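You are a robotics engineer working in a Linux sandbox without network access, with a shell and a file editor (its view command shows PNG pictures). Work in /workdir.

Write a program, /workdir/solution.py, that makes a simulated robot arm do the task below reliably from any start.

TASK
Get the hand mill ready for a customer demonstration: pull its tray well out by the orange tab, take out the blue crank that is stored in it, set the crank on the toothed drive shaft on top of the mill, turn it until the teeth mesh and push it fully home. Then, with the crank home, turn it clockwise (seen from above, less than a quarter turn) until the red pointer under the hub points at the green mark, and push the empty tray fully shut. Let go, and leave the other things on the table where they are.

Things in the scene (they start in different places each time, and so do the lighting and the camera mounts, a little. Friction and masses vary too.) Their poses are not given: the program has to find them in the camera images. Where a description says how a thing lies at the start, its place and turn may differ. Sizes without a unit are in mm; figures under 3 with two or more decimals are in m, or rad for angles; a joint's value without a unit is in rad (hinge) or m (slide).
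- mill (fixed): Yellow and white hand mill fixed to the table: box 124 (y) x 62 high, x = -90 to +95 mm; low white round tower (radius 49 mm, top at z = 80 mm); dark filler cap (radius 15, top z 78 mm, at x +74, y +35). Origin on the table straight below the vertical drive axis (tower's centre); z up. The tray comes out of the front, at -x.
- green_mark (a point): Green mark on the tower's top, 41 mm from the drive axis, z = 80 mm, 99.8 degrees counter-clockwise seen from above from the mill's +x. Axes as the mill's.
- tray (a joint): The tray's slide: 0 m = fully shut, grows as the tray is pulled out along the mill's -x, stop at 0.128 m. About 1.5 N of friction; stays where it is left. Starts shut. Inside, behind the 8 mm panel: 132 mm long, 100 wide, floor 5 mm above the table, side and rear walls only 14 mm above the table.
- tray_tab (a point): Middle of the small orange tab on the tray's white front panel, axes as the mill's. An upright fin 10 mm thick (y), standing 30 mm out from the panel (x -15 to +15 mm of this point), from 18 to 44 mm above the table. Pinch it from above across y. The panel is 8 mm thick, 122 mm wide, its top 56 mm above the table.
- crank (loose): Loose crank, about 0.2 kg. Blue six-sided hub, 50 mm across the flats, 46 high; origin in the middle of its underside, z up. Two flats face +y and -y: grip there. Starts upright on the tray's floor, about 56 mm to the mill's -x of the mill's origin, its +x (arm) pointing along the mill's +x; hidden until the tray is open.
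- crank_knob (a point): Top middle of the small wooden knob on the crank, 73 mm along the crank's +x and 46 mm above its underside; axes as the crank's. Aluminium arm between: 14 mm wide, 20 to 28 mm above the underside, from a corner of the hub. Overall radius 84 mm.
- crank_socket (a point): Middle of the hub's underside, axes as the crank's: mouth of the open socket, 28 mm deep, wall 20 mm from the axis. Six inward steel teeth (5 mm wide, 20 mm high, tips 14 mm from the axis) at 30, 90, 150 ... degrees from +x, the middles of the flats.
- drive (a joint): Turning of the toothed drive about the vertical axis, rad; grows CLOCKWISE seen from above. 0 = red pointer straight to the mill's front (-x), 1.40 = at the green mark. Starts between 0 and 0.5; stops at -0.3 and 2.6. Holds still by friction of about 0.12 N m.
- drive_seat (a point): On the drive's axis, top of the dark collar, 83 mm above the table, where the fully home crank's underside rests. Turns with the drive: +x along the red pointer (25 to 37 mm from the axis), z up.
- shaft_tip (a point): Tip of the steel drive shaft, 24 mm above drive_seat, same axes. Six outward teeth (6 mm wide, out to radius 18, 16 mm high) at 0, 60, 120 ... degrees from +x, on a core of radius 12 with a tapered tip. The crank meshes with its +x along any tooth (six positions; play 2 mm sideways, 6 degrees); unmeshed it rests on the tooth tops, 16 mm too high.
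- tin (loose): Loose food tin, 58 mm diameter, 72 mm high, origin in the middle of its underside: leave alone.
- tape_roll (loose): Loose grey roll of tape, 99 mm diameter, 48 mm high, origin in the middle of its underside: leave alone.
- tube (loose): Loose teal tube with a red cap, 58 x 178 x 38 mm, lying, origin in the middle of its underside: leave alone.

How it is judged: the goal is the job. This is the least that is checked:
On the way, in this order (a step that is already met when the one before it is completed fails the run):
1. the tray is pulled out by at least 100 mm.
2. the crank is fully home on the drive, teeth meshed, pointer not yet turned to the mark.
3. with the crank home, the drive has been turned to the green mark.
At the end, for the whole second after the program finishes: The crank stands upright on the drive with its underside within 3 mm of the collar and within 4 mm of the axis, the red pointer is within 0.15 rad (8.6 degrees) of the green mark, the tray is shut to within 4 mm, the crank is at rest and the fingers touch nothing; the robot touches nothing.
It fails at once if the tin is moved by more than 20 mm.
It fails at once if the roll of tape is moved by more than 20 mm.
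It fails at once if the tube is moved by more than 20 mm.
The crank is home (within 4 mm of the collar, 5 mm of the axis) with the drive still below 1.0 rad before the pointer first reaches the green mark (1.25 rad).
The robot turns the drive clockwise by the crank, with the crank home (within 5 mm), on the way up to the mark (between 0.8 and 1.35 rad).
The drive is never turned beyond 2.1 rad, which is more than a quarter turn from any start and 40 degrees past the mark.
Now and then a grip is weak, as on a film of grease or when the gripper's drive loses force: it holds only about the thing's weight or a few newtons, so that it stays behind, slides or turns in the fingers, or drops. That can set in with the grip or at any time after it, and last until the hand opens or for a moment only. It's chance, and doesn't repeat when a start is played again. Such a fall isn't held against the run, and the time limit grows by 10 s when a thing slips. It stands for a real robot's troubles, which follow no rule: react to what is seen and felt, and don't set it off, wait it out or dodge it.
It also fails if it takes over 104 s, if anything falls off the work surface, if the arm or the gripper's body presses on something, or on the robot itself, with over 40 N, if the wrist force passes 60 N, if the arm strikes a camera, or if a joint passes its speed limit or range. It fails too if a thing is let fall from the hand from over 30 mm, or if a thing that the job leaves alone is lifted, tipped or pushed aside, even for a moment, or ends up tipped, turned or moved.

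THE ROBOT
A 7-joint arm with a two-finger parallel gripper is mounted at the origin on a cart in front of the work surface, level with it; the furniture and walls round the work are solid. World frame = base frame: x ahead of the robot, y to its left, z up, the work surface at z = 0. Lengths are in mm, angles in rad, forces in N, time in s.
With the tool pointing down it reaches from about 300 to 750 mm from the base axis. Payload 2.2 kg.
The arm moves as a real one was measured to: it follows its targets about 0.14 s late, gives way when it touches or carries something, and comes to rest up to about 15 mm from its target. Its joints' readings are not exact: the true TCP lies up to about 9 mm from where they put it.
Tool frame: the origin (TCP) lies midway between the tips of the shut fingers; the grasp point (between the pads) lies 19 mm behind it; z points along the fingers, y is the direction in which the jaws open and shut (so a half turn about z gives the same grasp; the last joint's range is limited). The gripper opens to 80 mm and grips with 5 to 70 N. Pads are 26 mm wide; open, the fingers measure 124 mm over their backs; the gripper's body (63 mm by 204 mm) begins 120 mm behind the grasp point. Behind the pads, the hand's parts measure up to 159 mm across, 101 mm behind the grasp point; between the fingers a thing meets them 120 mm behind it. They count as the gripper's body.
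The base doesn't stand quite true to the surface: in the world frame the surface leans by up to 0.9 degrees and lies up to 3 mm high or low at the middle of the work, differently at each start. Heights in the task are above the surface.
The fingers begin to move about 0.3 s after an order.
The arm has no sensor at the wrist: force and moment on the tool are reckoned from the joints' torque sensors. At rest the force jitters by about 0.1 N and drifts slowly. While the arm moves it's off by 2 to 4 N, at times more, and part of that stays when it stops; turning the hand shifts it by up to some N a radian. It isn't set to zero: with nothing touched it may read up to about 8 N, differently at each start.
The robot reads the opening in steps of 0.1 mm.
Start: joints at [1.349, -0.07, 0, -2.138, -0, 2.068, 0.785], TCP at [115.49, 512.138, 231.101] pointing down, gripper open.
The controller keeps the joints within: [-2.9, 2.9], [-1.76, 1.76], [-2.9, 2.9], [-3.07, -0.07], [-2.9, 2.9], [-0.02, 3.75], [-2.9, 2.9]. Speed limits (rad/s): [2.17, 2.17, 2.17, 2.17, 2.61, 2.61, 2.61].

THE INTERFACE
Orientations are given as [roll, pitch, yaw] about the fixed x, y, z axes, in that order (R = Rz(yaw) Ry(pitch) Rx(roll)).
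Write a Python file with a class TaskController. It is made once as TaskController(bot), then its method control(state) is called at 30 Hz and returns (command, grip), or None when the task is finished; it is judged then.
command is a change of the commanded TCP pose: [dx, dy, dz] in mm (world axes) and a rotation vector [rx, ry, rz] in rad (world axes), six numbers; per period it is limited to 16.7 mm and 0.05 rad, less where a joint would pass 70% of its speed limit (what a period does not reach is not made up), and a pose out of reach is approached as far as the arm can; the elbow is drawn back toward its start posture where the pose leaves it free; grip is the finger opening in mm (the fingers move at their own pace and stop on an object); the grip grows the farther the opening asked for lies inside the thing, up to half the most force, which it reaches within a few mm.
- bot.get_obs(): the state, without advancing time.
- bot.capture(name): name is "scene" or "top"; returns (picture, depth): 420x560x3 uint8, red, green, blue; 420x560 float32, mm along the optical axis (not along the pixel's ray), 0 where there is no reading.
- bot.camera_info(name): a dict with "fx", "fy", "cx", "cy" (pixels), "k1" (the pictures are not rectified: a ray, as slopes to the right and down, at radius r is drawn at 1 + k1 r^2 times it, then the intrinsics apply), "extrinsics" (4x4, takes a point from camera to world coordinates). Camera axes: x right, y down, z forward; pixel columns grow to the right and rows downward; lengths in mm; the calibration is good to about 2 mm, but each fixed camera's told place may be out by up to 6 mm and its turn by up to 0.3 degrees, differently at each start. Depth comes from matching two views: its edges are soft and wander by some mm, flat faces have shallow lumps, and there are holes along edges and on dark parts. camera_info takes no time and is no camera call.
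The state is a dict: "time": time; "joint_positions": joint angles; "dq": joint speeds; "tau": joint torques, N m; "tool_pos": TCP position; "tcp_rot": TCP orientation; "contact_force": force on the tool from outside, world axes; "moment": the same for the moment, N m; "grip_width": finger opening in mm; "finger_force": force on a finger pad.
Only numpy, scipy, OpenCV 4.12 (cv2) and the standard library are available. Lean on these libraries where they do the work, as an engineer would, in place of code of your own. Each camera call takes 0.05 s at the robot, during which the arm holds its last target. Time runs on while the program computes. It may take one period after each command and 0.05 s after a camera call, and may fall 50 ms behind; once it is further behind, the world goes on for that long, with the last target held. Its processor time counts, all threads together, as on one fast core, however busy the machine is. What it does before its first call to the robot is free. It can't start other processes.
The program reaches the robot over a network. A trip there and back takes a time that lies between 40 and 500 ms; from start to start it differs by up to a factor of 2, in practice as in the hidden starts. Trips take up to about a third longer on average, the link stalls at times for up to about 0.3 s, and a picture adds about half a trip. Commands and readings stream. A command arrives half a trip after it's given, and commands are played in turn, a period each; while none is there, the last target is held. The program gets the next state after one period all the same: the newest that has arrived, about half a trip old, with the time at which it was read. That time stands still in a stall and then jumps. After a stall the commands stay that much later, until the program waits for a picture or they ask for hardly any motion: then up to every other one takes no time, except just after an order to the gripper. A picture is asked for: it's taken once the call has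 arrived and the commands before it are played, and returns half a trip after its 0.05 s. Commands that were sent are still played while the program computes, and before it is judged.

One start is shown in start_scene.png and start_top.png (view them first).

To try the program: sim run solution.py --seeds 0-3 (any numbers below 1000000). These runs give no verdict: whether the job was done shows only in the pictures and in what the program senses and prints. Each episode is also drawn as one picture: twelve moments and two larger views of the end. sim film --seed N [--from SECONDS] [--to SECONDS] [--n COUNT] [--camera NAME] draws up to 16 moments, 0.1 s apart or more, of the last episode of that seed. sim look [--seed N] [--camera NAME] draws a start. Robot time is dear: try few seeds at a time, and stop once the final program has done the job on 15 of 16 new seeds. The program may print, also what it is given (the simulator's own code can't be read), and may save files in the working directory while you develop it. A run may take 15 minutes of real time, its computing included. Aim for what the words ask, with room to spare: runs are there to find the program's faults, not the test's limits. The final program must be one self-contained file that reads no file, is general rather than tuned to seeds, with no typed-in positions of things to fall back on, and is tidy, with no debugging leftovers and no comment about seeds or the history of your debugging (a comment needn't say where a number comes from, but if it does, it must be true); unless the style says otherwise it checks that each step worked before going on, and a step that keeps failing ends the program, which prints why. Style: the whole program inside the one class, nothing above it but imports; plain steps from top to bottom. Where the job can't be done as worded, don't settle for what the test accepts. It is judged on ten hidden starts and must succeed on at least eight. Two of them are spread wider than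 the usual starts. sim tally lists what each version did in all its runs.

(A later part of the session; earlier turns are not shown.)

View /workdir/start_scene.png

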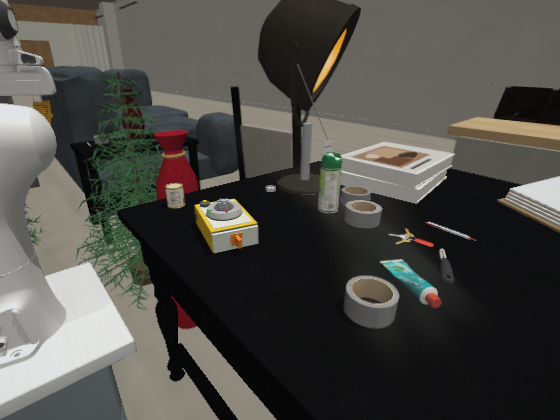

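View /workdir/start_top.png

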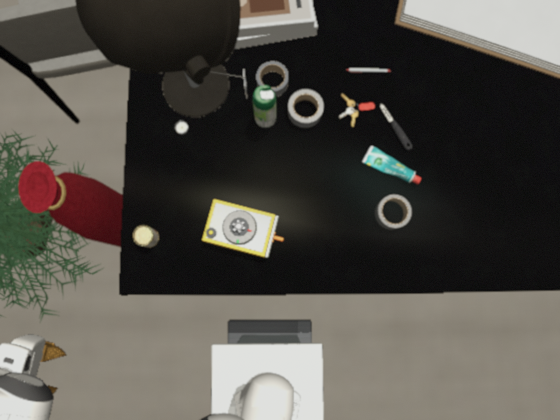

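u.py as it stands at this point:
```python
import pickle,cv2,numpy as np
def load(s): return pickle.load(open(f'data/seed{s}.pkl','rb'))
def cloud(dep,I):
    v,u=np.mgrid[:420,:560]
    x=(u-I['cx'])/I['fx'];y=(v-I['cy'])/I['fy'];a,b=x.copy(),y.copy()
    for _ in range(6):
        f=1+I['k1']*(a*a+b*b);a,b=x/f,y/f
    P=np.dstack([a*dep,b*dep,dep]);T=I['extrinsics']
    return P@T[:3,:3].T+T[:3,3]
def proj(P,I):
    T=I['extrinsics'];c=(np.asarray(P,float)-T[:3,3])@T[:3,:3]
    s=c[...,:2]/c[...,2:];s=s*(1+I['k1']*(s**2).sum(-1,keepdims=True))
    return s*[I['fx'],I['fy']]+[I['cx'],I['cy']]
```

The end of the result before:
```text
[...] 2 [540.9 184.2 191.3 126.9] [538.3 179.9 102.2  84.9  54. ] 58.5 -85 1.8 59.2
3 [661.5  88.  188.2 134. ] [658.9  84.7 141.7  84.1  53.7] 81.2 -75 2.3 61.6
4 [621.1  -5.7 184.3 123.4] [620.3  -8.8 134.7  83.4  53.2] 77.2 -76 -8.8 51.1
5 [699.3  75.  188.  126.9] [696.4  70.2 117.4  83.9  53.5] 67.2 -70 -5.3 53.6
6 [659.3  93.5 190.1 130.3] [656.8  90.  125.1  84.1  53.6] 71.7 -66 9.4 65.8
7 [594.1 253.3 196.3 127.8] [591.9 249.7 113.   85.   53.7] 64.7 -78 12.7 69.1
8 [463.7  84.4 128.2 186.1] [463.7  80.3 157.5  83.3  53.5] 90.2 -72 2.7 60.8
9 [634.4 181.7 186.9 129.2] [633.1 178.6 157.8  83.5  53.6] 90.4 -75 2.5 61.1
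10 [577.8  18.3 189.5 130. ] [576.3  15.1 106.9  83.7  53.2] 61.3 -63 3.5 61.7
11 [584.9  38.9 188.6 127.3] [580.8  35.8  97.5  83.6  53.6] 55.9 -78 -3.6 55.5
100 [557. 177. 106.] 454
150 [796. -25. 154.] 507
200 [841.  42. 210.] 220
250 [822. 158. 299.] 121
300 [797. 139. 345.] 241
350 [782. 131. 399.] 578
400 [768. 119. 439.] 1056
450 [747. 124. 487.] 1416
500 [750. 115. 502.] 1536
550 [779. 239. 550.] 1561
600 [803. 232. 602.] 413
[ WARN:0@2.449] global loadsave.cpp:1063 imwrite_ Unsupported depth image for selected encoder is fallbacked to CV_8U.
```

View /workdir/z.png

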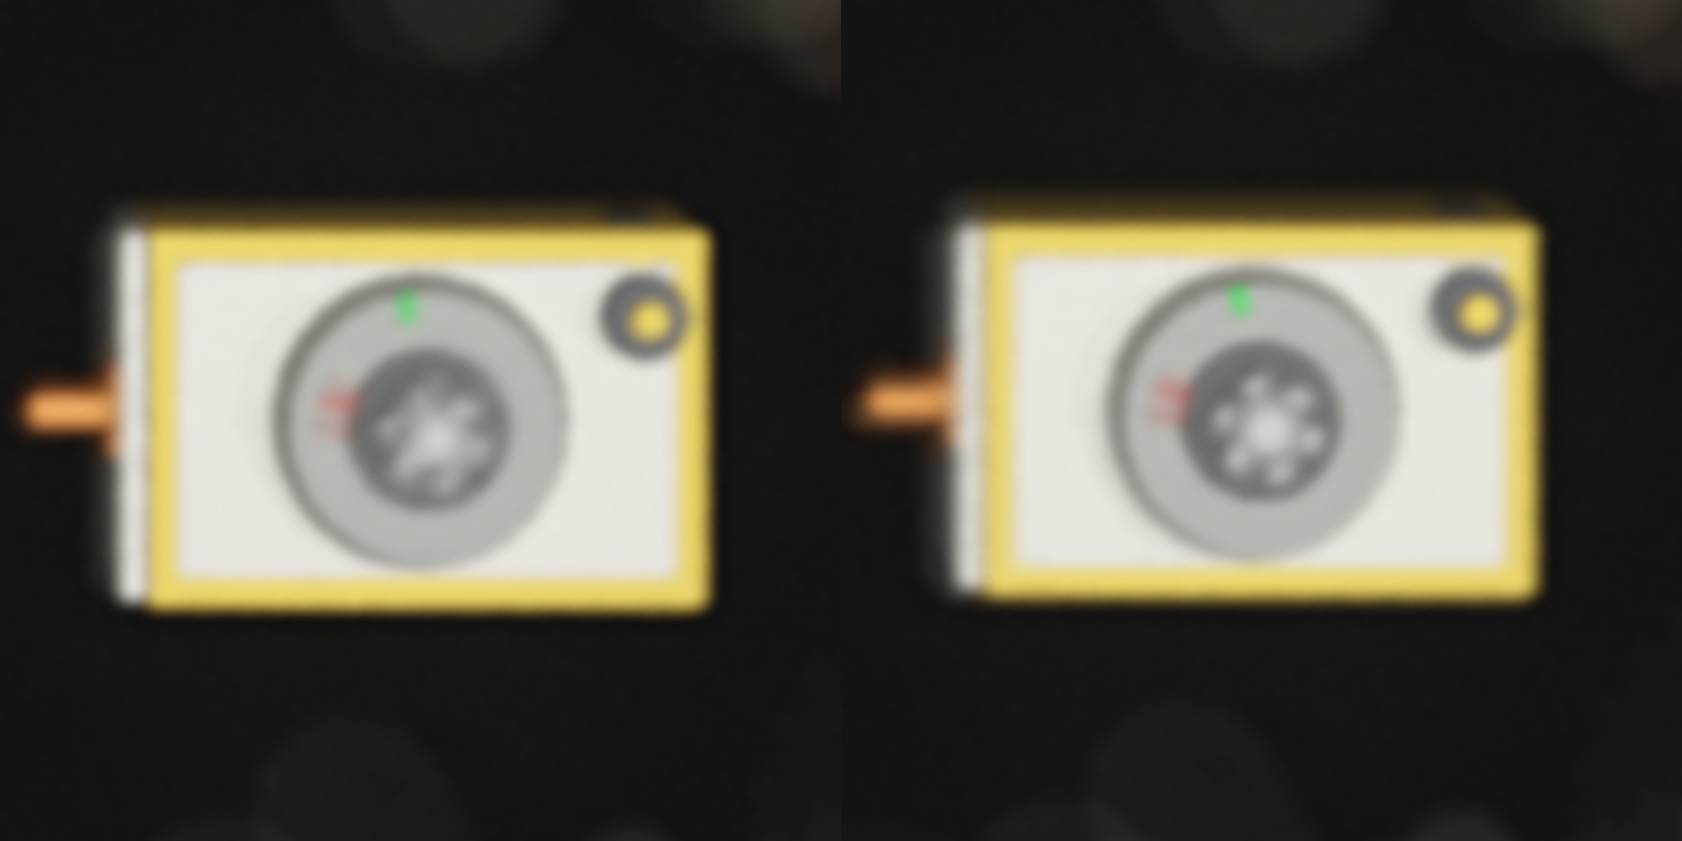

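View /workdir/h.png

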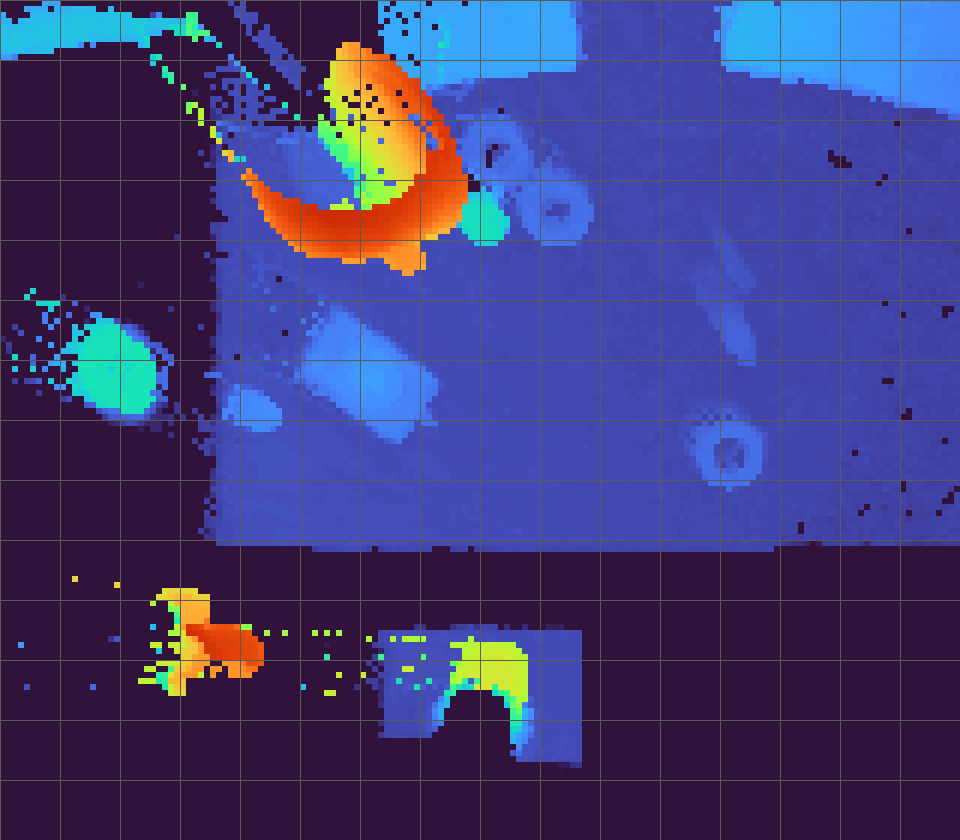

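```bash
cd /workdir; cat > exp1.py <<'E'
import numpy as np, pickle, cv2
from scipy.spatial.transform import Rotation as Ro
class TaskController:
    def __init__(s,bot):
        s.bot=bot;s.log=[];s.g=80;s.gen=s.run();s.tag='';s.pics=[]
    def control(s,st):
        s.st=st
        try: c=next(s.gen)
        except StopIteration:
            pickle.dump((s.log,s.pics),open('data/exp.pkl','wb'));return None
        s.log.append((s.tag,st,s.p.copy(),s.yaw,s.g));return c,s.g
    def go(s,p,yaw,v=150):
        p0,y0=s.p.copy(),s.yaw;n=int(30*1.5*max(np.linalg.norm(p-p0)/v,abs(yaw-y0)/.8))+1
        for k in range(1,n+1):
            t=k/n;t=t*t*(3-2*t);q=p0+(p-p0)*t;y=y0+(yaw-y0)*t
            c=[*(q-s.p),0,0,y-s.yaw];s.p,s.yaw=q,y;yield c
    def lin(s,d,v):
        n=int(30*np.linalg.norm(d)/v)
        for k in range(n):
            s.p=s.p+d/n;yield [*(d/n),0,0,0]
    def wait(s,t):
        for k in range(int(t*30)): yield [0]*6
    def run(s):
        s.p=s.st['tool_pos'].copy();s.yaw=s.st['tcp_rot'][2]
        o=np.array([534,80.2,0]);a=1.707;R=Ro.from_euler('z',a).as_matrix();W=lambda *q:o+R@q
        s.tag='go';s.g=30;yield from s.go(W(-135,0,120),a,250);yield from s.wait(1.5)
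        s.tag='down';yield from s.go(W(-135,0,25),a,100);yield from s.wait(1.)
        for _ in range(2):
            s.tag='fix';e=W(-135,0,25)-s.st['tool_pos'];yield from s.go(s.p+e,a,40);yield from s.wait(1.)
        s.pics.append([s.bot.capture(n) for n in('top','scene')])
        s.tag='touch';yield from s.lin(R@[45,0,0],12);yield from s.wait(1.)
        s.tag='back';yield from s.lin(R@[-22,0,0],12);yield from s.wait(.7)
        s.tag='close';s.g=0;yield from s.wait(1.5)
        s.tag='side';yield from s.lin(R@[0,8,0],10);yield from s.lin(R@[0,-16,0],10);yield from s.lin(R@[0,8,0],10)
        s.tag='pull';yield from s.lin(R@[-145,0,0],50);yield from s.wait(1.)
        s.tag='relax';yield from s.lin(R@[10,0,0],50);s.g=40;yield from s.wait(1.)
        s.tag='up';yield from s.go(s.p+[0,0,100],a,100);yield from s.go(s.p+R@[-60,0,0],a,100);yield from s.wait(.5)
        s.pics.append([s.bot.capture(n) for n in('top','scene')])
E
sim run exp1.py --seeds 1; ls pics; cat > pl.py <<'E'
import pickle,numpy as np,sys
from scipy.spatial.transform import Rotation as Ro
np.set_printoptions(precision=1,suppress=True,linewidth=200,floatmode='fixed')
log,pics=pickle.load(open('data/exp.pkl','rb'))
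o=np.array([534,80.2,0]);a=1.707;R=Ro.from_euler('z',a).as_matrix()
for tag,st,p,y,g in log[::6]:
    rv=(Ro.from_euler('xyz',st['tcp_rot'])*Ro.from_euler('xyz',[np.pi,0,y]).inv()).as_rotvec()
    print(f"{tag:6}{st['time']:5.1f}",(p-o)@R,(st['tool_pos']-o)@R,np.degrees(rv@R),st['contact_force']@R,f"{st['moment'][2]:.2f} {st['grip_width']:.1f} {st['finger_force']:.1f}")
E
python3 pl.py
```

```text
seed 1: ran (33.3 s)
  peaks (forces smoothed over 0.04 s; joint_speed as a share of its limit): {'wrist_N': 12.01, 'joint_speed': 0.26}
seed 1 drawn, picture: /workdir/pics/film_13_1.png
1 run
film_13_1.png
go      0.0 [484.6 355.2 231.0] [484.7 355.3 231.0] [ 0.0  0.0 -0.0] [-2.3  0.7 -0.4] -0.07 80.5 0.0
go      0.1 [479.6 352.4 230.1] [484.7 355.3 231.0] [ 0.0  0.0 -0.2] [-2.4  0.7 -0.4] -0.07 80.5 0.0
go      0.3 [467.6 345.5 228.0] [484.6 355.1 231.0] [ 0.0  0.0 -0.6] [-1.4  0.7 -0.3] -0.04 80.5 0.0
go      0.5 [449.4 335.0 224.7] [482.2 352.8 229.5] [ 0.1  0.2 -1.5] [-0.7  0.7  0.2] -0.00 75.0 0.0
go      0.7 [425.6 321.4 220.4] [474.7 347.0 224.4] [ 0.4  0.7 -2.1] [-1.2  1.4 -1.2] -0.00 56.5 0.0
go      0.9 [397.0 305.0 215.3] [458.7 335.1 218.9] [ 0.6  1.0 -2.5] [ 0.5 -0.1  0.7] -0.01 35.7 0.0
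go      1.1 [364.3 286.3 209.5] [436.8 321.8 215.5] [ 0.9  1.0 -2.9] [-1.3 -0.1 -0.4] -0.10 30.1 0.0
go      1.3 [328.2 265.6 203.0] [409.5 305.7 211.5] [ 1.0  0.9 -3.3] [-0.5 -0.0  0.5] -0.03 30.0 0.0
go      1.5 [289.5 243.4 196.1] [379.4 288.1 206.4] [ 1.0  1.0 -3.6] [-1.3 -0.4 -0.8] -0.10 30.0 0.0
go      1.7 [248.7 220.0 188.8] [336.7 263.3 199.0] [ 1.1  1.0 -3.6] [-1.2 -0.1 -0.4] -0.08 30.0 0.0
go      1.9 [206.7 195.9 181.2] [296.8 240.6 192.2] [ 1.1  0.9 -3.7] [-2.2 -1.5 -0.8] -0.20 30.0 0.0
go      2.1 [164.2 171.6 173.6] [255.0 217.2 185.1] [ 1.1  0.8 -3.8] [-0.3 -0.5 -1.2] -0.06 30.0 0.0
go      2.3 [121.9 147.3 166.0] [213.9 194.4 178.1] [ 1.1  0.7 -3.8] [ 1.1 -0.8 -1.0] -0.01 30.0 0.0
go      2.5 [ 80.4 123.5 158.6] [170.8 171.1 171.4] [ 1.0  0.4 -3.8] [ 0.7 -0.2 -1.0] 0.02 30.0 0.0
go      2.7 [ 40.6 100.7 151.5] [127.0 149.5 167.8] [ 0.7 -0.4 -3.6] [ 0.8 -0.4 -0.6] 0.00 30.0 0.0
go      2.9 [  3.0  79.1 144.7] [ 88.2 132.0 161.5] [ 0.3 -1.1 -3.4] [ 0.1  0.7 -0.4] 0.05 30.0 0.0
go      3.1 [-31.4  59.4 138.6] [ 45.1 111.3 153.3] [-0.1 -0.8 -2.9] [ 0.1 -0.1 -1.0] -0.01 30.0 0.0
go      3.3 [-62.2  41.8 133.0] [  8.6  90.9 147.5] [-0.3 -0.4 -2.6] [-0.9 -0.4  0.1] -0.05 30.0 0.0
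go      3.5 [-88.4  26.7 128.3] [-25.2  71.0 141.5] [-0.2 -0.4 -2.3] [-0.3 -2.1 -3.4] -0.17 30.0 0.0
go      3.7 [-109.5   14.6  124.6] [-56.1  53.2 135.8] [-0.2 -0.2 -2.0] [-0.5 -1.2 -2.2] -0.09 30.0 0.0
go      3.9 [-124.7    5.9  121.8] [-85.5  37.1 130.6] [-0.1  0.0 -1.6] [-0.2 -1.0  0.6] -0.07 30.0 0.0
go      4.1 [-133.3    1.0  120.3] [-105.9   24.9  126.6] [-0.1  0.3 -1.2] [ 1.6 -2.0 -2.9] -0.11 30.0 0.0
go      4.3 [-135.0    0.0  120.0] [-123.4   13.8  122.5] [-0.2  0.6 -0.7] [ 0.8 -0.8 -0.1] -0.03 30.0 0.0
go      4.5 [-135.0    0.0  120.0] [-132.7    7.6  119.9] [-0.2  0.8 -0.4] [-1.4 -2.0 -0.9] -0.18 30.0 0.0
go      4.7 [-135.0    0.0  120.0] [-134.9    4.9  118.6] [-0.2  0.8 -0.4] [ 0.2 -0.6 -0.2] -0.03 30.0 0.0
go      4.9 [-135.0    0.0  120.0] [-133.4    4.0  118.3] [-0.2  0.6 -0.3] [-0.4 -1.5  1.3] -0.12 30.0 0.0
go      5.1 [-135.0    0.0  120.0] [-132.6    3.6  117.9] [-0.2  0.4 -0.3] [-0.4 -1.7  0.9] -0.15 30.0 0.0
go      5.3 [-135.0    0.0  120.0] [-132.0    3.2  117.5] [-0.2  0.2 -0.3] [ 0.6 -1.5  1.3] -0.11 30.0 0.0
go      5.5 [-135.0    0.0  120.0] [-131.5    3.0  117.3] [-0.3  0.0 -0.3] [-0.4 -1.1  1.6] -0.10 30.0 0.0
go      5.7 [-135.0    0.0  120.0] [-130.8    2.6  117.0] [-0.3 -0.2 -0.3] [ 0.0 -0.4  1.0] -0.02 30.0 0.0
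down    5.9 [-135.0    0.0  116.4] [-130.3    2.3  116.8] [-0.3 -0.3 -0.3] [-0.8 -0.2  0.7] -0.03 30.0 0.0
down    6.1 [-135.0    0.0  104.5] [-129.8    2.1  116.6] [-0.3 -0.5 -0.3] [-0.2 -0.1  0.8] -0.01 30.0 0.0
down    6.3 [-135.0    0.0   87.2] [-129.5    2.4  115.8] [-0.3 -0.6 -0.2] [0.8 1.2 0.1] 0.11 30.0 0.0
down    6.5 [-135.0    0.0   67.5] [-129.8    2.5  108.2] [ 0.0 -0.6 -0.2] [-1.2 -2.6  0.4] -0.25 30.0 0.0
down    6.7 [-135.0    0.0   48.7] [-131.4    0.7   92.3] [ 0.1 -0.3 -0.2] [ 0.1 -1.2  0.8] -0.10 30.0 0.0
down    6.9 [-135.0    0.0   33.6] [-132.7    0.6   71.2] [ 0.3  0.1 -0.2] [-0.4 -1.2 -0.4] -0.11 30.0 0.0
down    7.1 [-135.0    0.0   25.6] [-133.5    0.9   52.3] [ 0.4  0.3 -0.1] [-0.8 -0.9 -0.9] -0.09 30.0 0.0
down    7.3 [-135.0    0.0   25.0] [-134.1    1.0   35.8] [ 0.5  0.4 -0.1] [-0.3 -0.9  0.3] -0.08 30.0 0.0
down    7.5 [-135.0    0.0   25.0] [-134.1    1.1   26.1] [ 0.6  0.4 -0.1] [ 1.0 -0.5 -0.2] -0.01 30.0 0.0
down    7.7 [-135.0    0.0   25.0] [-133.6    1.1   24.6] [ 0.6  0.3 -0.1] [ 0.1 -1.9 -0.1] -0.15 30.0 0.0
down    7.9 [-135.0    0.0   25.0] [-133.2    0.8   24.5] [ 0.5  0.1 -0.1] [-0.6 -2.4  0.6] -0.21 30.0 0.0
down    8.1 [-135.0    0.0   25.0] [-132.7    0.7   24.3] [ 0.5 -0.0 -0.2] [-0.8 -2.4  1.3] -0.20 30.0 0.0
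fix     8.3 [-137.6   -0.6   25.7] [-132.2    0.6   24.2] [ 0.4 -0.1 -0.2] [-0.8 -1.9  1.5] -0.17 30.0 0.0
fix     8.5 [-137.6   -0.6   25.7] [-131.8    0.5   24.1] [ 0.4 -0.3 -0.2] [-0.6 -1.6  1.2] -0.15 30.0 0.0
fix     8.7 [-137.6   -0.6   25.7] [-132.9    0.7   24.0] [ 0.4 -0.3 -0.3] [-0.6 -1.1  0.6] -0.11 30.0 0.0
fix     8.9 [-137.6   -0.6   25.7] [-134.1    1.0   23.9] [ 0.4 -0.3 -0.3] [ 0.5 -0.9  0.9] -0.05 30.0 0.0
fix     9.1 [-137.6   -0.6   25.7] [-133.8    1.0   23.8] [ 0.4 -0.4 -0.2] [-0.2 -1.3  0.1] -0.12 30.0 0.0
fix     9.3 [-137.6   -0.6   25.7] [-133.7    0.9   23.8] [ 0.4 -0.4 -0.1] [-0.1 -1.2  0.5] -0.10 30.0 0.0
fix     9.5 [-138.8   -1.6   27.0] [-133.8    1.0   23.7] [ 0.4 -0.4 -0.1] [-0.3 -1.4  0.6] -0.13 30.0 0.0
fix     9.7 [-138.8   -1.6   27.0] [-133.9    1.0   23.6] [ 0.4 -0.4 -0.0] [ 0.1 -1.8  0.9] -0.13 30.0 0.0
fix     9.9 [-138.8   -1.6   27.0] [-134.7    1.3   23.6] [ 0.4 -0.4  0.0] [0.2 0.0 0.3] 0.01 30.0 0.0
fix    10.1 [-138.8   -1.6   27.0] [-134.9    1.3   23.5] [ 0.4 -0.4  0.0] [-0.1 -0.1 -0.0] -0.02 30.0 0.0
fix    10.3 [-138.8   -1.6   27.0] [-134.8    1.3   23.5] [ 0.4 -0.4  0.1] [-0.5 -0.8 -0.1] -0.08 30.0 0.0
touch  11.3 [-137.6   -1.6   27.0] [-134.8    1.3   23.4] [ 0.4 -0.5  0.3] [-0.4 -1.8 -0.1] -0.15 30.0 0.0
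touch  11.4 [-135.2   -1.6   27.0] [-134.8    1.3   23.4] [ 0.4 -0.5  0.3] [-0.6 -1.9 -0.1] -0.16 30.0 0.0
touch  11.7 [-132.8   -1.6   27.0] [-133.6    1.1   23.4] [ 0.4 -0.5  0.4] [-1.2 -1.7 -0.7] -0.16 30.0 0.0
touch  11.8 [-130.4   -1.6   27.0] [-131.4    0.6   23.4] [ 0.4 -0.5  0.6] [-2.1 -0.8 -0.7] -0.11 30.0 0.0
touch  12.1 [-128.0   -1.6   27.0] [-129.4    0.2   23.3] [ 0.4 -0.5  0.6] [-2.3 -1.7 -0.4] -0.19 30.0 0.0
touch  12.3 [-125.6   -1.6   27.0] [-127.3   -0.3   23.3] [ 0.4 -0.5  0.6] [-1.2 -1.4 -0.4] -0.14 30.0 0.0
touch  12.5 [-123.2   -1.6   27.0] [-125.1   -0.8   23.3] [ 0.4 -0.6  0.6] [-0.9 -0.9  1.3] -0.10 30.0 0.0
touch  12.7 [-120.8   -1.6   27.0] [-124.2   -0.9   23.2] [ 0.4 -0.5  0.6] [-0.4 -0.7  1.9] -0.06 30.0 0.5
touch  12.8 [-118.3   -1.6   27.0] [-124.2   -1.0   23.2] [ 0.4 -0.4  0.5] [-1.1 -0.4  1.9] -0.07 30.0 0.8
touch  13.1 [-115.9   -1.6   27.0] [-124.1   -1.0   23.2] [ 0.5 -0.3  0.5] [-2.5 -0.3  1.9] -0.11 30.0 1.2
touch  13.3 [-113.5   -1.6   27.0] [-124.0   -1.0   23.2] [ 0.5 -0.2  0.4] [-3.2 -0.0  2.0] -0.11 30.0 1.6
touch  13.4 [-111.1   -1.6   27.0] [-124.0   -1.0   23.2] [ 0.5 -0.1  0.3] [-4.0 -0.2  2.4] -0.15 30.0 2.0
touch  13.7 [-108.7   -1.6   27.0] [-123.9   -1.1   23.2] [ 0.5 -0.0  0.3] [-4.9 -0.3  2.3] -0.20 30.0 2.4
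touch  13.8 [-106.3   -1.6   27.0] [-123.9   -1.1   23.2] [0.5 0.1 0.2] [-5.2 -0.1  2.0] -0.20 30.0 2.8
touch  14.1 [-103.9   -1.6   27.0] [-123.9   -1.1   23.2] [0.6 0.2 0.1] [-5.8  0.3  2.2] -0.17 30.0 3.3
touch  14.2 [-101.5   -1.6   27.0] [-123.9   -1.1   23.2] [0.6 0.3 0.1] [-6.6  0.3  2.9] -0.18 30.0 3.7
touch  14.4 [-99.1  -1.6  27.0] [-123.9   -1.1   23.2] [0.6 0.3 0.1] [-7.4  1.0  2.6] -0.11 30.0 4.0
touch  14.7 [-96.6  -1.6  27.0] [-123.9   -1.1   23.3] [0.6 0.4 0.1] [-8.0  1.2  2.4] -0.10 30.0 4.5
touch  14.9 [-94.2  -1.6  27.0] [-123.9   -1.1   23.3] [0.6 0.5 0.1] [-8.8  1.4  2.4] -0.07 30.0 4.9
touch  15.1 [-93.8  -1.6  27.0] [-123.9   -1.1   23.3] [0.6 0.6 0.1] [-9.8  1.9  2.4] -0.04 30.0 5.4
touch  15.3 [-93.8  -1.6  27.0] [-123.9   -1.1   23.3] [0.7 0.7 0.1] [-10.8   2.0   2.2] -0.03 30.0 5.6
touch  15.4 [-93.8  -1.6  27.0] [-123.9   -1.1   23.3] [0.7 0.7 0.1] [-10.8   2.1   2.3] -0.03 30.0 5.6
touch  15.7 [-93.8  -1.6  27.0] [-123.9   -1.1   23.3] [0.7 0.7 0.1] [-10.9   2.1   2.2] -0.02 30.0 5.6
touch  15.9 [-93.8  -1.6  27.0] [-123.9   -1.1   23.3] [0.7 0.7 0.1] [-10.8   2.3   2.1] -0.02 30.0 5.6
back   16.0 [-95.8  -1.6  27.0] [-123.9   -1.1   23.3] [0.7 0.7 0.1] [-10.9   2.4   2.2] -0.01 30.0 5.6
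back   16.2 [-98.2  -1.6  27.0] [-123.9   -1.1   23.3] [0.7 0.7 0.1] [-10.9   2.4   2.2] 0.01 30.0 5.6
back   16.4 [-100.6   -1.6   27.0] [-123.9   -1.1   23.3] [0.7 0.7 0.1] [-11.0   2.4   2.3] -0.00 30.0 5.6
back   16.6 [-103.0   -1.6   27.0] [-123.9   -1.1   23.3] [0.7 0.7 0.1] [-10.5   2.4   2.3] -0.00 30.0 5.4
back   16.9 [-105.4   -1.6   27.0] [-123.9   -1.1   23.3] [0.7 0.7 0.1] [-9.6  2.2  2.1] 0.00 30.0 5.0
back   17.1 [-107.8   -1.6   27.0] [-124.0   -1.1   23.3] [0.7 0.7 0.1] [-8.8  2.0  2.1] -0.00 30.0 4.5
back   17.3 [-110.2   -1.6   27.0] [-124.0   -1.1   23.3] [0.7 0.7 0.1] [-7.6  1.8  1.8] 0.00 30.0 4.0
back   17.4 [-112.6   -1.6   27.0] [-124.1   -1.1   23.3] [0.7 0.7 0.0] [-6.4  1.3  1.5] -0.00 30.0 3.5
back   17.6 [-115.0   -1.6   27.0] [-124.1   -1.1   23.3] [0.7 0.7 0.0] [-5.3  1.0  1.3] 0.01 30.0 2.9
back   17.9 [-115.8   -1.6   27.0] [-124.2   -1.1   23.3] [0.7 0.7 0.0] [-3.9  0.5  1.2] -0.00 30.0 2.4
back   18.1 [-115.8   -1.6   27.0] [-124.2   -1.0   23.3] [0.7 0.7 0.0] [-2.8  0.5  1.0] 0.00 30.0 1.8
back   18.3 [-115.8   -1.6   27.0] [-124.2   -1.0   23.3] [0.7 0.7 0.0] [-3.0  0.4  1.1] 0.00 30.0 1.8
close  18.5 [-115.8   -1.6   27.0] [-124.2   -1.0   23.3] [0.7 0.7 0.0] [-3.0  0.6  1.2] 0.01 30.0 1.8
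close  18.6 [-115.8   -1.6   27.0] [-124.2   -1.0   23.3] [0.7 0.7 0.0] [-2.9  0.5  1.1] 0.01 30.0 1.8
close  18.9 [-115.8   -1.6   27.0] [-124.2   -1.0   23.3] [0.7 0.7 0.0] [-3.0  0.5  1.1] 0.00 30.0 1.8
close  19.1 [-115.8   -1.6   27.0] [-124.3   -1.4   23.4] [0.6 0.7 0.0] [-3.5 -0.8 -1.0] -0.04 26.0 1.7
close  19.3 [-115.8   -1.6   27.0] [-124.3   -4.7   24.0] [0.0 0.8 0.1] [-3.6 -3.7 -1.0] -0.22 7.9 36.3
close  19.5 [-115.8   -1.6   27.0] [-124.3   -4.7   24.0] [0.0 0.8 0.1] [-4.3 -3.9 -1.5] -0.26 7.9 36.5
close  19.6 [-115.8   -1.6   27.0] [-124.3   -4.7   24.0] [0.0 0.8 0.1] [-4.4 -3.9 -1.5] -0.25 7.9 36.5
close  19.9 [-115.8   -1.6   27.0] [-124.3   -4.7   24.0] [0.0 0.8 0.1] [-4.5 -3.7 -1.5] -0.25 7.9 36.5
side   20.0 [-115.8   -0.2   27.0] [-124.3   -4.7   24.0] [0.0 0.8 0.1] [-4.5 -3.7 -1.5] -0.25 7.9 36.5
side   20.2 [-115.8    1.9   27.0] [-124.3   -4.7   24.0] [0.0 0.8 0.1] [-4.5 -3.7 -1.6] -0.25 7.9 36.5
side   20.4 [-115.8    4.0   27.0] [-124.3   -4.7   24.0] [0.0 0.8 0.1] [-4.3 -3.8 -1.7] -0.25 7.9 36.5
side   20.7 [-115.8    6.1   27.0] [-124.3   -4.6   23.9] [0.0 0.8 0.1] [-4.6 -4.1 -1.2] -0.25 7.9 36.5
side   20.9 [-115.8    4.7   27.0] [-124.3   -4.6   23.9] [0.0 0.8 0.1] [-4.5 -4.1 -0.1] -0.23 7.9 36.4
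side   21.1 [-115.8    2.7   27.0] [-124.3   -4.6   23.9] [0.0 0.8 0.1] [-4.5 -4.0  0.8] -0.24 7.9 36.5
side   21.2 [-115.8    0.6   27.0] [-124.3   -4.6   23.9] [0.0 0.8 0.1] [-4.6 -4.0  0.7] -0.25 7.9 36.5
side   21.4 [-115.8   -1.4   27.0] [-124.3   -4.6   23.9] [0.0 0.8 0.1] [-4.8 -3.9  0.8] -0.25 7.9 36.5
side   21.7 [-115.8   -3.5   27.0] [-124.3   -4.6   23.9] [0.0 0.8 0.1] [-4.9 -3.8  0.9] -0.26 7.9 36.5
side   21.9 [-115.8   -5.5   27.0] [-124.3   -4.6   23.9] [0.0 0.8 0.1] [-5.0 -3.7  1.0] -0.26 7.9 36.5
side   22.1 [-115.8   -7.6   27.0] [-124.3   -4.7   23.9] [-0.0  0.8  0.1] [-5.2 -3.0  0.2] -0.24 7.9 36.5
side   22.2 [-115.8   -9.6   27.0] [-124.3   -4.7   23.9] [-0.0  0.8  0.1] [-5.3 -2.6 -0.2] -0.25 7.9 36.5
side   22.4 [-115.8   -7.5   27.0] [-124.3   -4.8   24.0] [-0.0  0.8  0.1] [-5.4 -2.1 -0.7] -0.24 7.9 36.5
side   22.7 [-115.8   -5.4   27.0] [-124.3   -4.8   24.0] [-0.0  0.8  0.1] [-5.3 -1.8 -0.9] -0.22 7.9 36.5
side   22.9 [-115.8   -3.3   27.0] [-124.3   -4.8   24.0] [-0.0  0.8  0.1] [-5.2 -1.9 -0.9] -0.24 7.9 36.5
pull   23.0 [-117.5   -1.6   27.0] [-124.3   -4.8   24.0] [-0.0  0.8  0.1] [-4.9 -1.8 -0.8] -0.22 7.9 36.5
pull   23.3 [-127.5   -1.6   27.0] [-124.3   -4.8   24.0] [-0.0  0.8  0.1] [-4.7 -2.0 -0.8] -0.22 7.9 36.4
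pull   23.4 [-137.5   -1.6   27.0] [-124.4   -4.7   24.0] [-0.0  0.8  0.1] [-1.9 -2.7 -0.7] -0.22 7.9 36.0
pull   23.7 [-147.5   -1.6   27.0] [-125.1   -4.6   24.0] [-0.0  0.7 -0.0] [ 1.1 -5.4 -2.5] -0.14 7.9 35.4
pull   23.9 [-157.5   -1.6   27.0] [-131.1   -4.5   24.0] [-0.2  0.7 -0.0] [ 1.4 -7.3 -5.2] -0.14 8.0 35.7
pull   24.1 [-167.5   -1.6   27.0] [-140.8   -4.5   24.0] [-0.3  0.8 -0.0] [ 0.5 -5.0 -6.1] 0.01 8.0 36.1
pull   24.3 [-177.5   -1.6   27.0] [-151.4   -4.5   24.0] [-0.5  0.8 -0.0] [ 2.3 -4.7 -2.1] 0.03 8.0 36.3
pull   24.5 [-187.5   -1.6   27.0] [-160.8   -4.4   24.0] [-0.6  0.8 -0.0] [ 1.7 -4.8 -3.9] -0.04 8.0 36.3
pull   24.7 [-197.5   -1.6   27.0] [-170.3   -4.4   24.0] [-0.6  0.8 -0.0] [ 2.7 -5.8 -3.6] -0.10 8.0 36.1
pull   24.9 [-207.5   -1.6   27.0] [-179.6   -4.3   24.0] [-0.6  0.8 -0.0] [ 0.4 -5.3 -2.7] -0.12 8.0 36.0
pull   25.1 [-217.5   -1.6   27.0] [-189.9   -4.2   24.1] [-0.6  0.8 -0.0] [ 2.0 -5.2 -4.3] -0.08 8.0 35.9
pull   25.2 [-227.5   -1.6   27.0] [-198.1   -4.1   24.1] [-0.6  0.8 -0.0] [ 3.4 -5.2 -2.8] -0.06 8.0 35.8
pull   25.4 [-237.5   -1.6   27.0] [-209.2   -4.0   24.1] [-0.5  0.8  0.0] [ 2.1 -5.6 -3.3] -0.12 8.0 35.8
pull   25.7 [-247.5   -1.6   27.0] [-219.5   -3.9   24.1] [-0.5  0.8  0.0] [ 2.2 -5.5 -3.4] -0.11 8.0 35.7
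pull   25.9 [-257.5   -1.6   27.0] [-229.4   -3.9   24.1] [-0.5  0.8  0.0] [ 2.7 -5.0 -3.7] -0.07 8.0 35.7
pull   26.1 [-260.8   -1.6   27.0] [-239.2   -3.8   24.1] [-0.4  0.8  0.0] [ 0.3 -5.7 -4.0] -0.17 8.0 35.6
pull   26.3 [-260.8   -1.6   27.0] [-249.1   -3.7   24.1] [-0.4  0.8  0.0] [ 2.1 -5.2 -2.9] -0.10 8.0 35.5
pull   26.5 [-260.8   -1.6   27.0] [-253.2   -3.6   24.1] [-0.3  0.8 -0.0] [ 1.8 -4.2 -2.4] -0.08 8.0 35.0
pull   26.7 [-260.8   -1.6   27.0] [-253.2   -3.6   24.1] [-0.3  0.7 -0.0] [ 1.4 -4.5 -3.3] -0.09 8.0 35.0
pull   26.8 [-260.8   -1.6   27.0] [-253.2   -3.6   24.1] [-0.3  0.7 -0.0] [ 1.4 -4.4 -3.2] -0.09 8.0 35.0
relax  27.1 [-254.2   -1.6   27.0] [-253.2   -3.6   24.1] [-0.3  0.7 -0.0] [ 1.4 -4.4 -3.3] -0.08 8.0 35.0
relax  27.3 [-250.8   -1.6   27.0] [-253.2   -3.6   24.1] [-0.3  0.7 -0.0] [ 1.3 -4.4 -3.4] -0.08 8.0 35.0
relax  27.5 [-250.8   -1.6   27.0] [-253.1   -3.7   24.1] [-0.3  0.7 -0.0] [-0.6 -3.5 -3.5] -0.09 8.0 35.0
relax  27.6 [-250.8   -1.6   27.0] [-253.0   -3.7   24.1] [-0.3  0.7 -0.0] [-1.4 -3.0 -3.4] -0.10 8.0 35.0
relax  27.8 [-250.8   -1.6   27.0] [-253.0   -3.7   24.1] [-0.3  0.7 -0.0] [-0.9 -1.8 -1.3] -0.12 10.8 0.5
relax  28.1 [-250.8   -1.6   27.0] [-253.0   -3.6   24.1] [-0.3  0.7 -0.0] [-1.1 -2.3 -1.6] -0.13 31.1 0.7
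up     28.3 [-250.8   -1.6   29.1] [-253.0   -3.6   24.1] [-0.3  0.7 -0.0] [-1.1 -2.6 -1.7] -0.15 39.8 0.6
up     28.4 [-250.8   -1.6   39.1] [-253.0   -3.6   24.1] [-0.3  0.7 -0.0] [-1.3 -2.8 -1.7] -0.15 40.0 0.6
up     28.7 [-250.8   -1.6   54.9] [-253.0   -3.6   24.1] [-0.3  0.7 -0.0] [-1.4 -2.8 -2.2] -0.15 40.0 0.7
up     28.8 [-250.8   -1.6   73.7] [-253.0   -3.2   26.1] [-0.1  0.6 -0.0] [-0.6 -1.7 -3.3] -0.08 40.0 0.6
up     29.1 [-250.8   -1.6   93.0] [-253.0   -3.7   40.0] [ 0.0  0.5 -0.0] [-0.7 -3.1 -2.1] -0.22 40.0 0.5
up     29.2 [-250.8   -1.6  110.1] [-252.6   -4.2   60.3] [ 0.0  0.4 -0.1] [ 0.1 -0.5 -1.6] -0.04 40.0 0.0
up     29.4 [-250.8   -1.6  122.3] [-250.5   -4.4   81.2] [0.0 0.3 0.1] [-1.0 -1.6 -0.4] -0.14 40.0 0.0
up     29.6 [-250.8   -1.6  127.0] [-249.9   -4.3   99.3] [-0.0  0.2  0.1] [-0.9 -0.9 -0.2] -0.10 40.0 0.0
up     29.9 [-257.9   -1.6  127.0] [-249.8   -4.2  112.7] [-0.1  0.2  0.1] [-0.4 -2.1 -1.2] -0.17 40.0 0.0
up     30.1 [-274.5   -1.6  127.0] [-249.8   -4.1  119.0] [-0.1  0.2  0.1] [-0.7  0.1  0.3] -0.01 40.0 0.0
up     30.3 [-293.3   -1.6  127.0] [-253.5   -3.0  120.1] [-0.2  0.2 -0.3] [ 1.9 -2.7 -1.3] -0.18 40.0 0.0
up     30.5 [-307.5   -1.6  127.0] [-266.4   -0.1  124.0] [-0.3  0.3 -0.5] [ 1.4 -2.9 -1.4] -0.21 40.0 0.0
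up     30.6 [-310.8   -1.6  127.0] [-284.5    2.3  127.3] [-0.4  0.4 -0.5] [ 1.1 -1.2  0.1] -0.06 40.0 0.0
up     30.8 [-310.8   -1.6  127.0] [-300.4    2.8  126.8] [-0.3  0.5 -0.5] [ 0.3 -2.9  0.2] -0.22 40.0 0.0
up     31.1 [-310.8   -1.6  127.0] [-307.1    1.7  125.1] [-0.2  0.5 -0.6] [-0.7 -1.1 -1.2] -0.10 40.0 0.0
```

View /workdir/pics/film_13_1.png

```bash
cd /workdir; python3 - <<'E'
from u import *
log,pics=pickle.load(open('data/exp.pkl','rb'))
rows=[]
for t,s in pics:
    rows.append(np.hstack([cv2.resize(t[0][130:330,180:400],None,fx=4,fy=4,interpolation=2),cv2.resize(s[0][80:280,170:390],None,fx=4,fy=4,interpolation=2)]))
cv2.imwrite('z.png',np.vstack(rows)[...,::-1])
E
```

View /workdir/z.png

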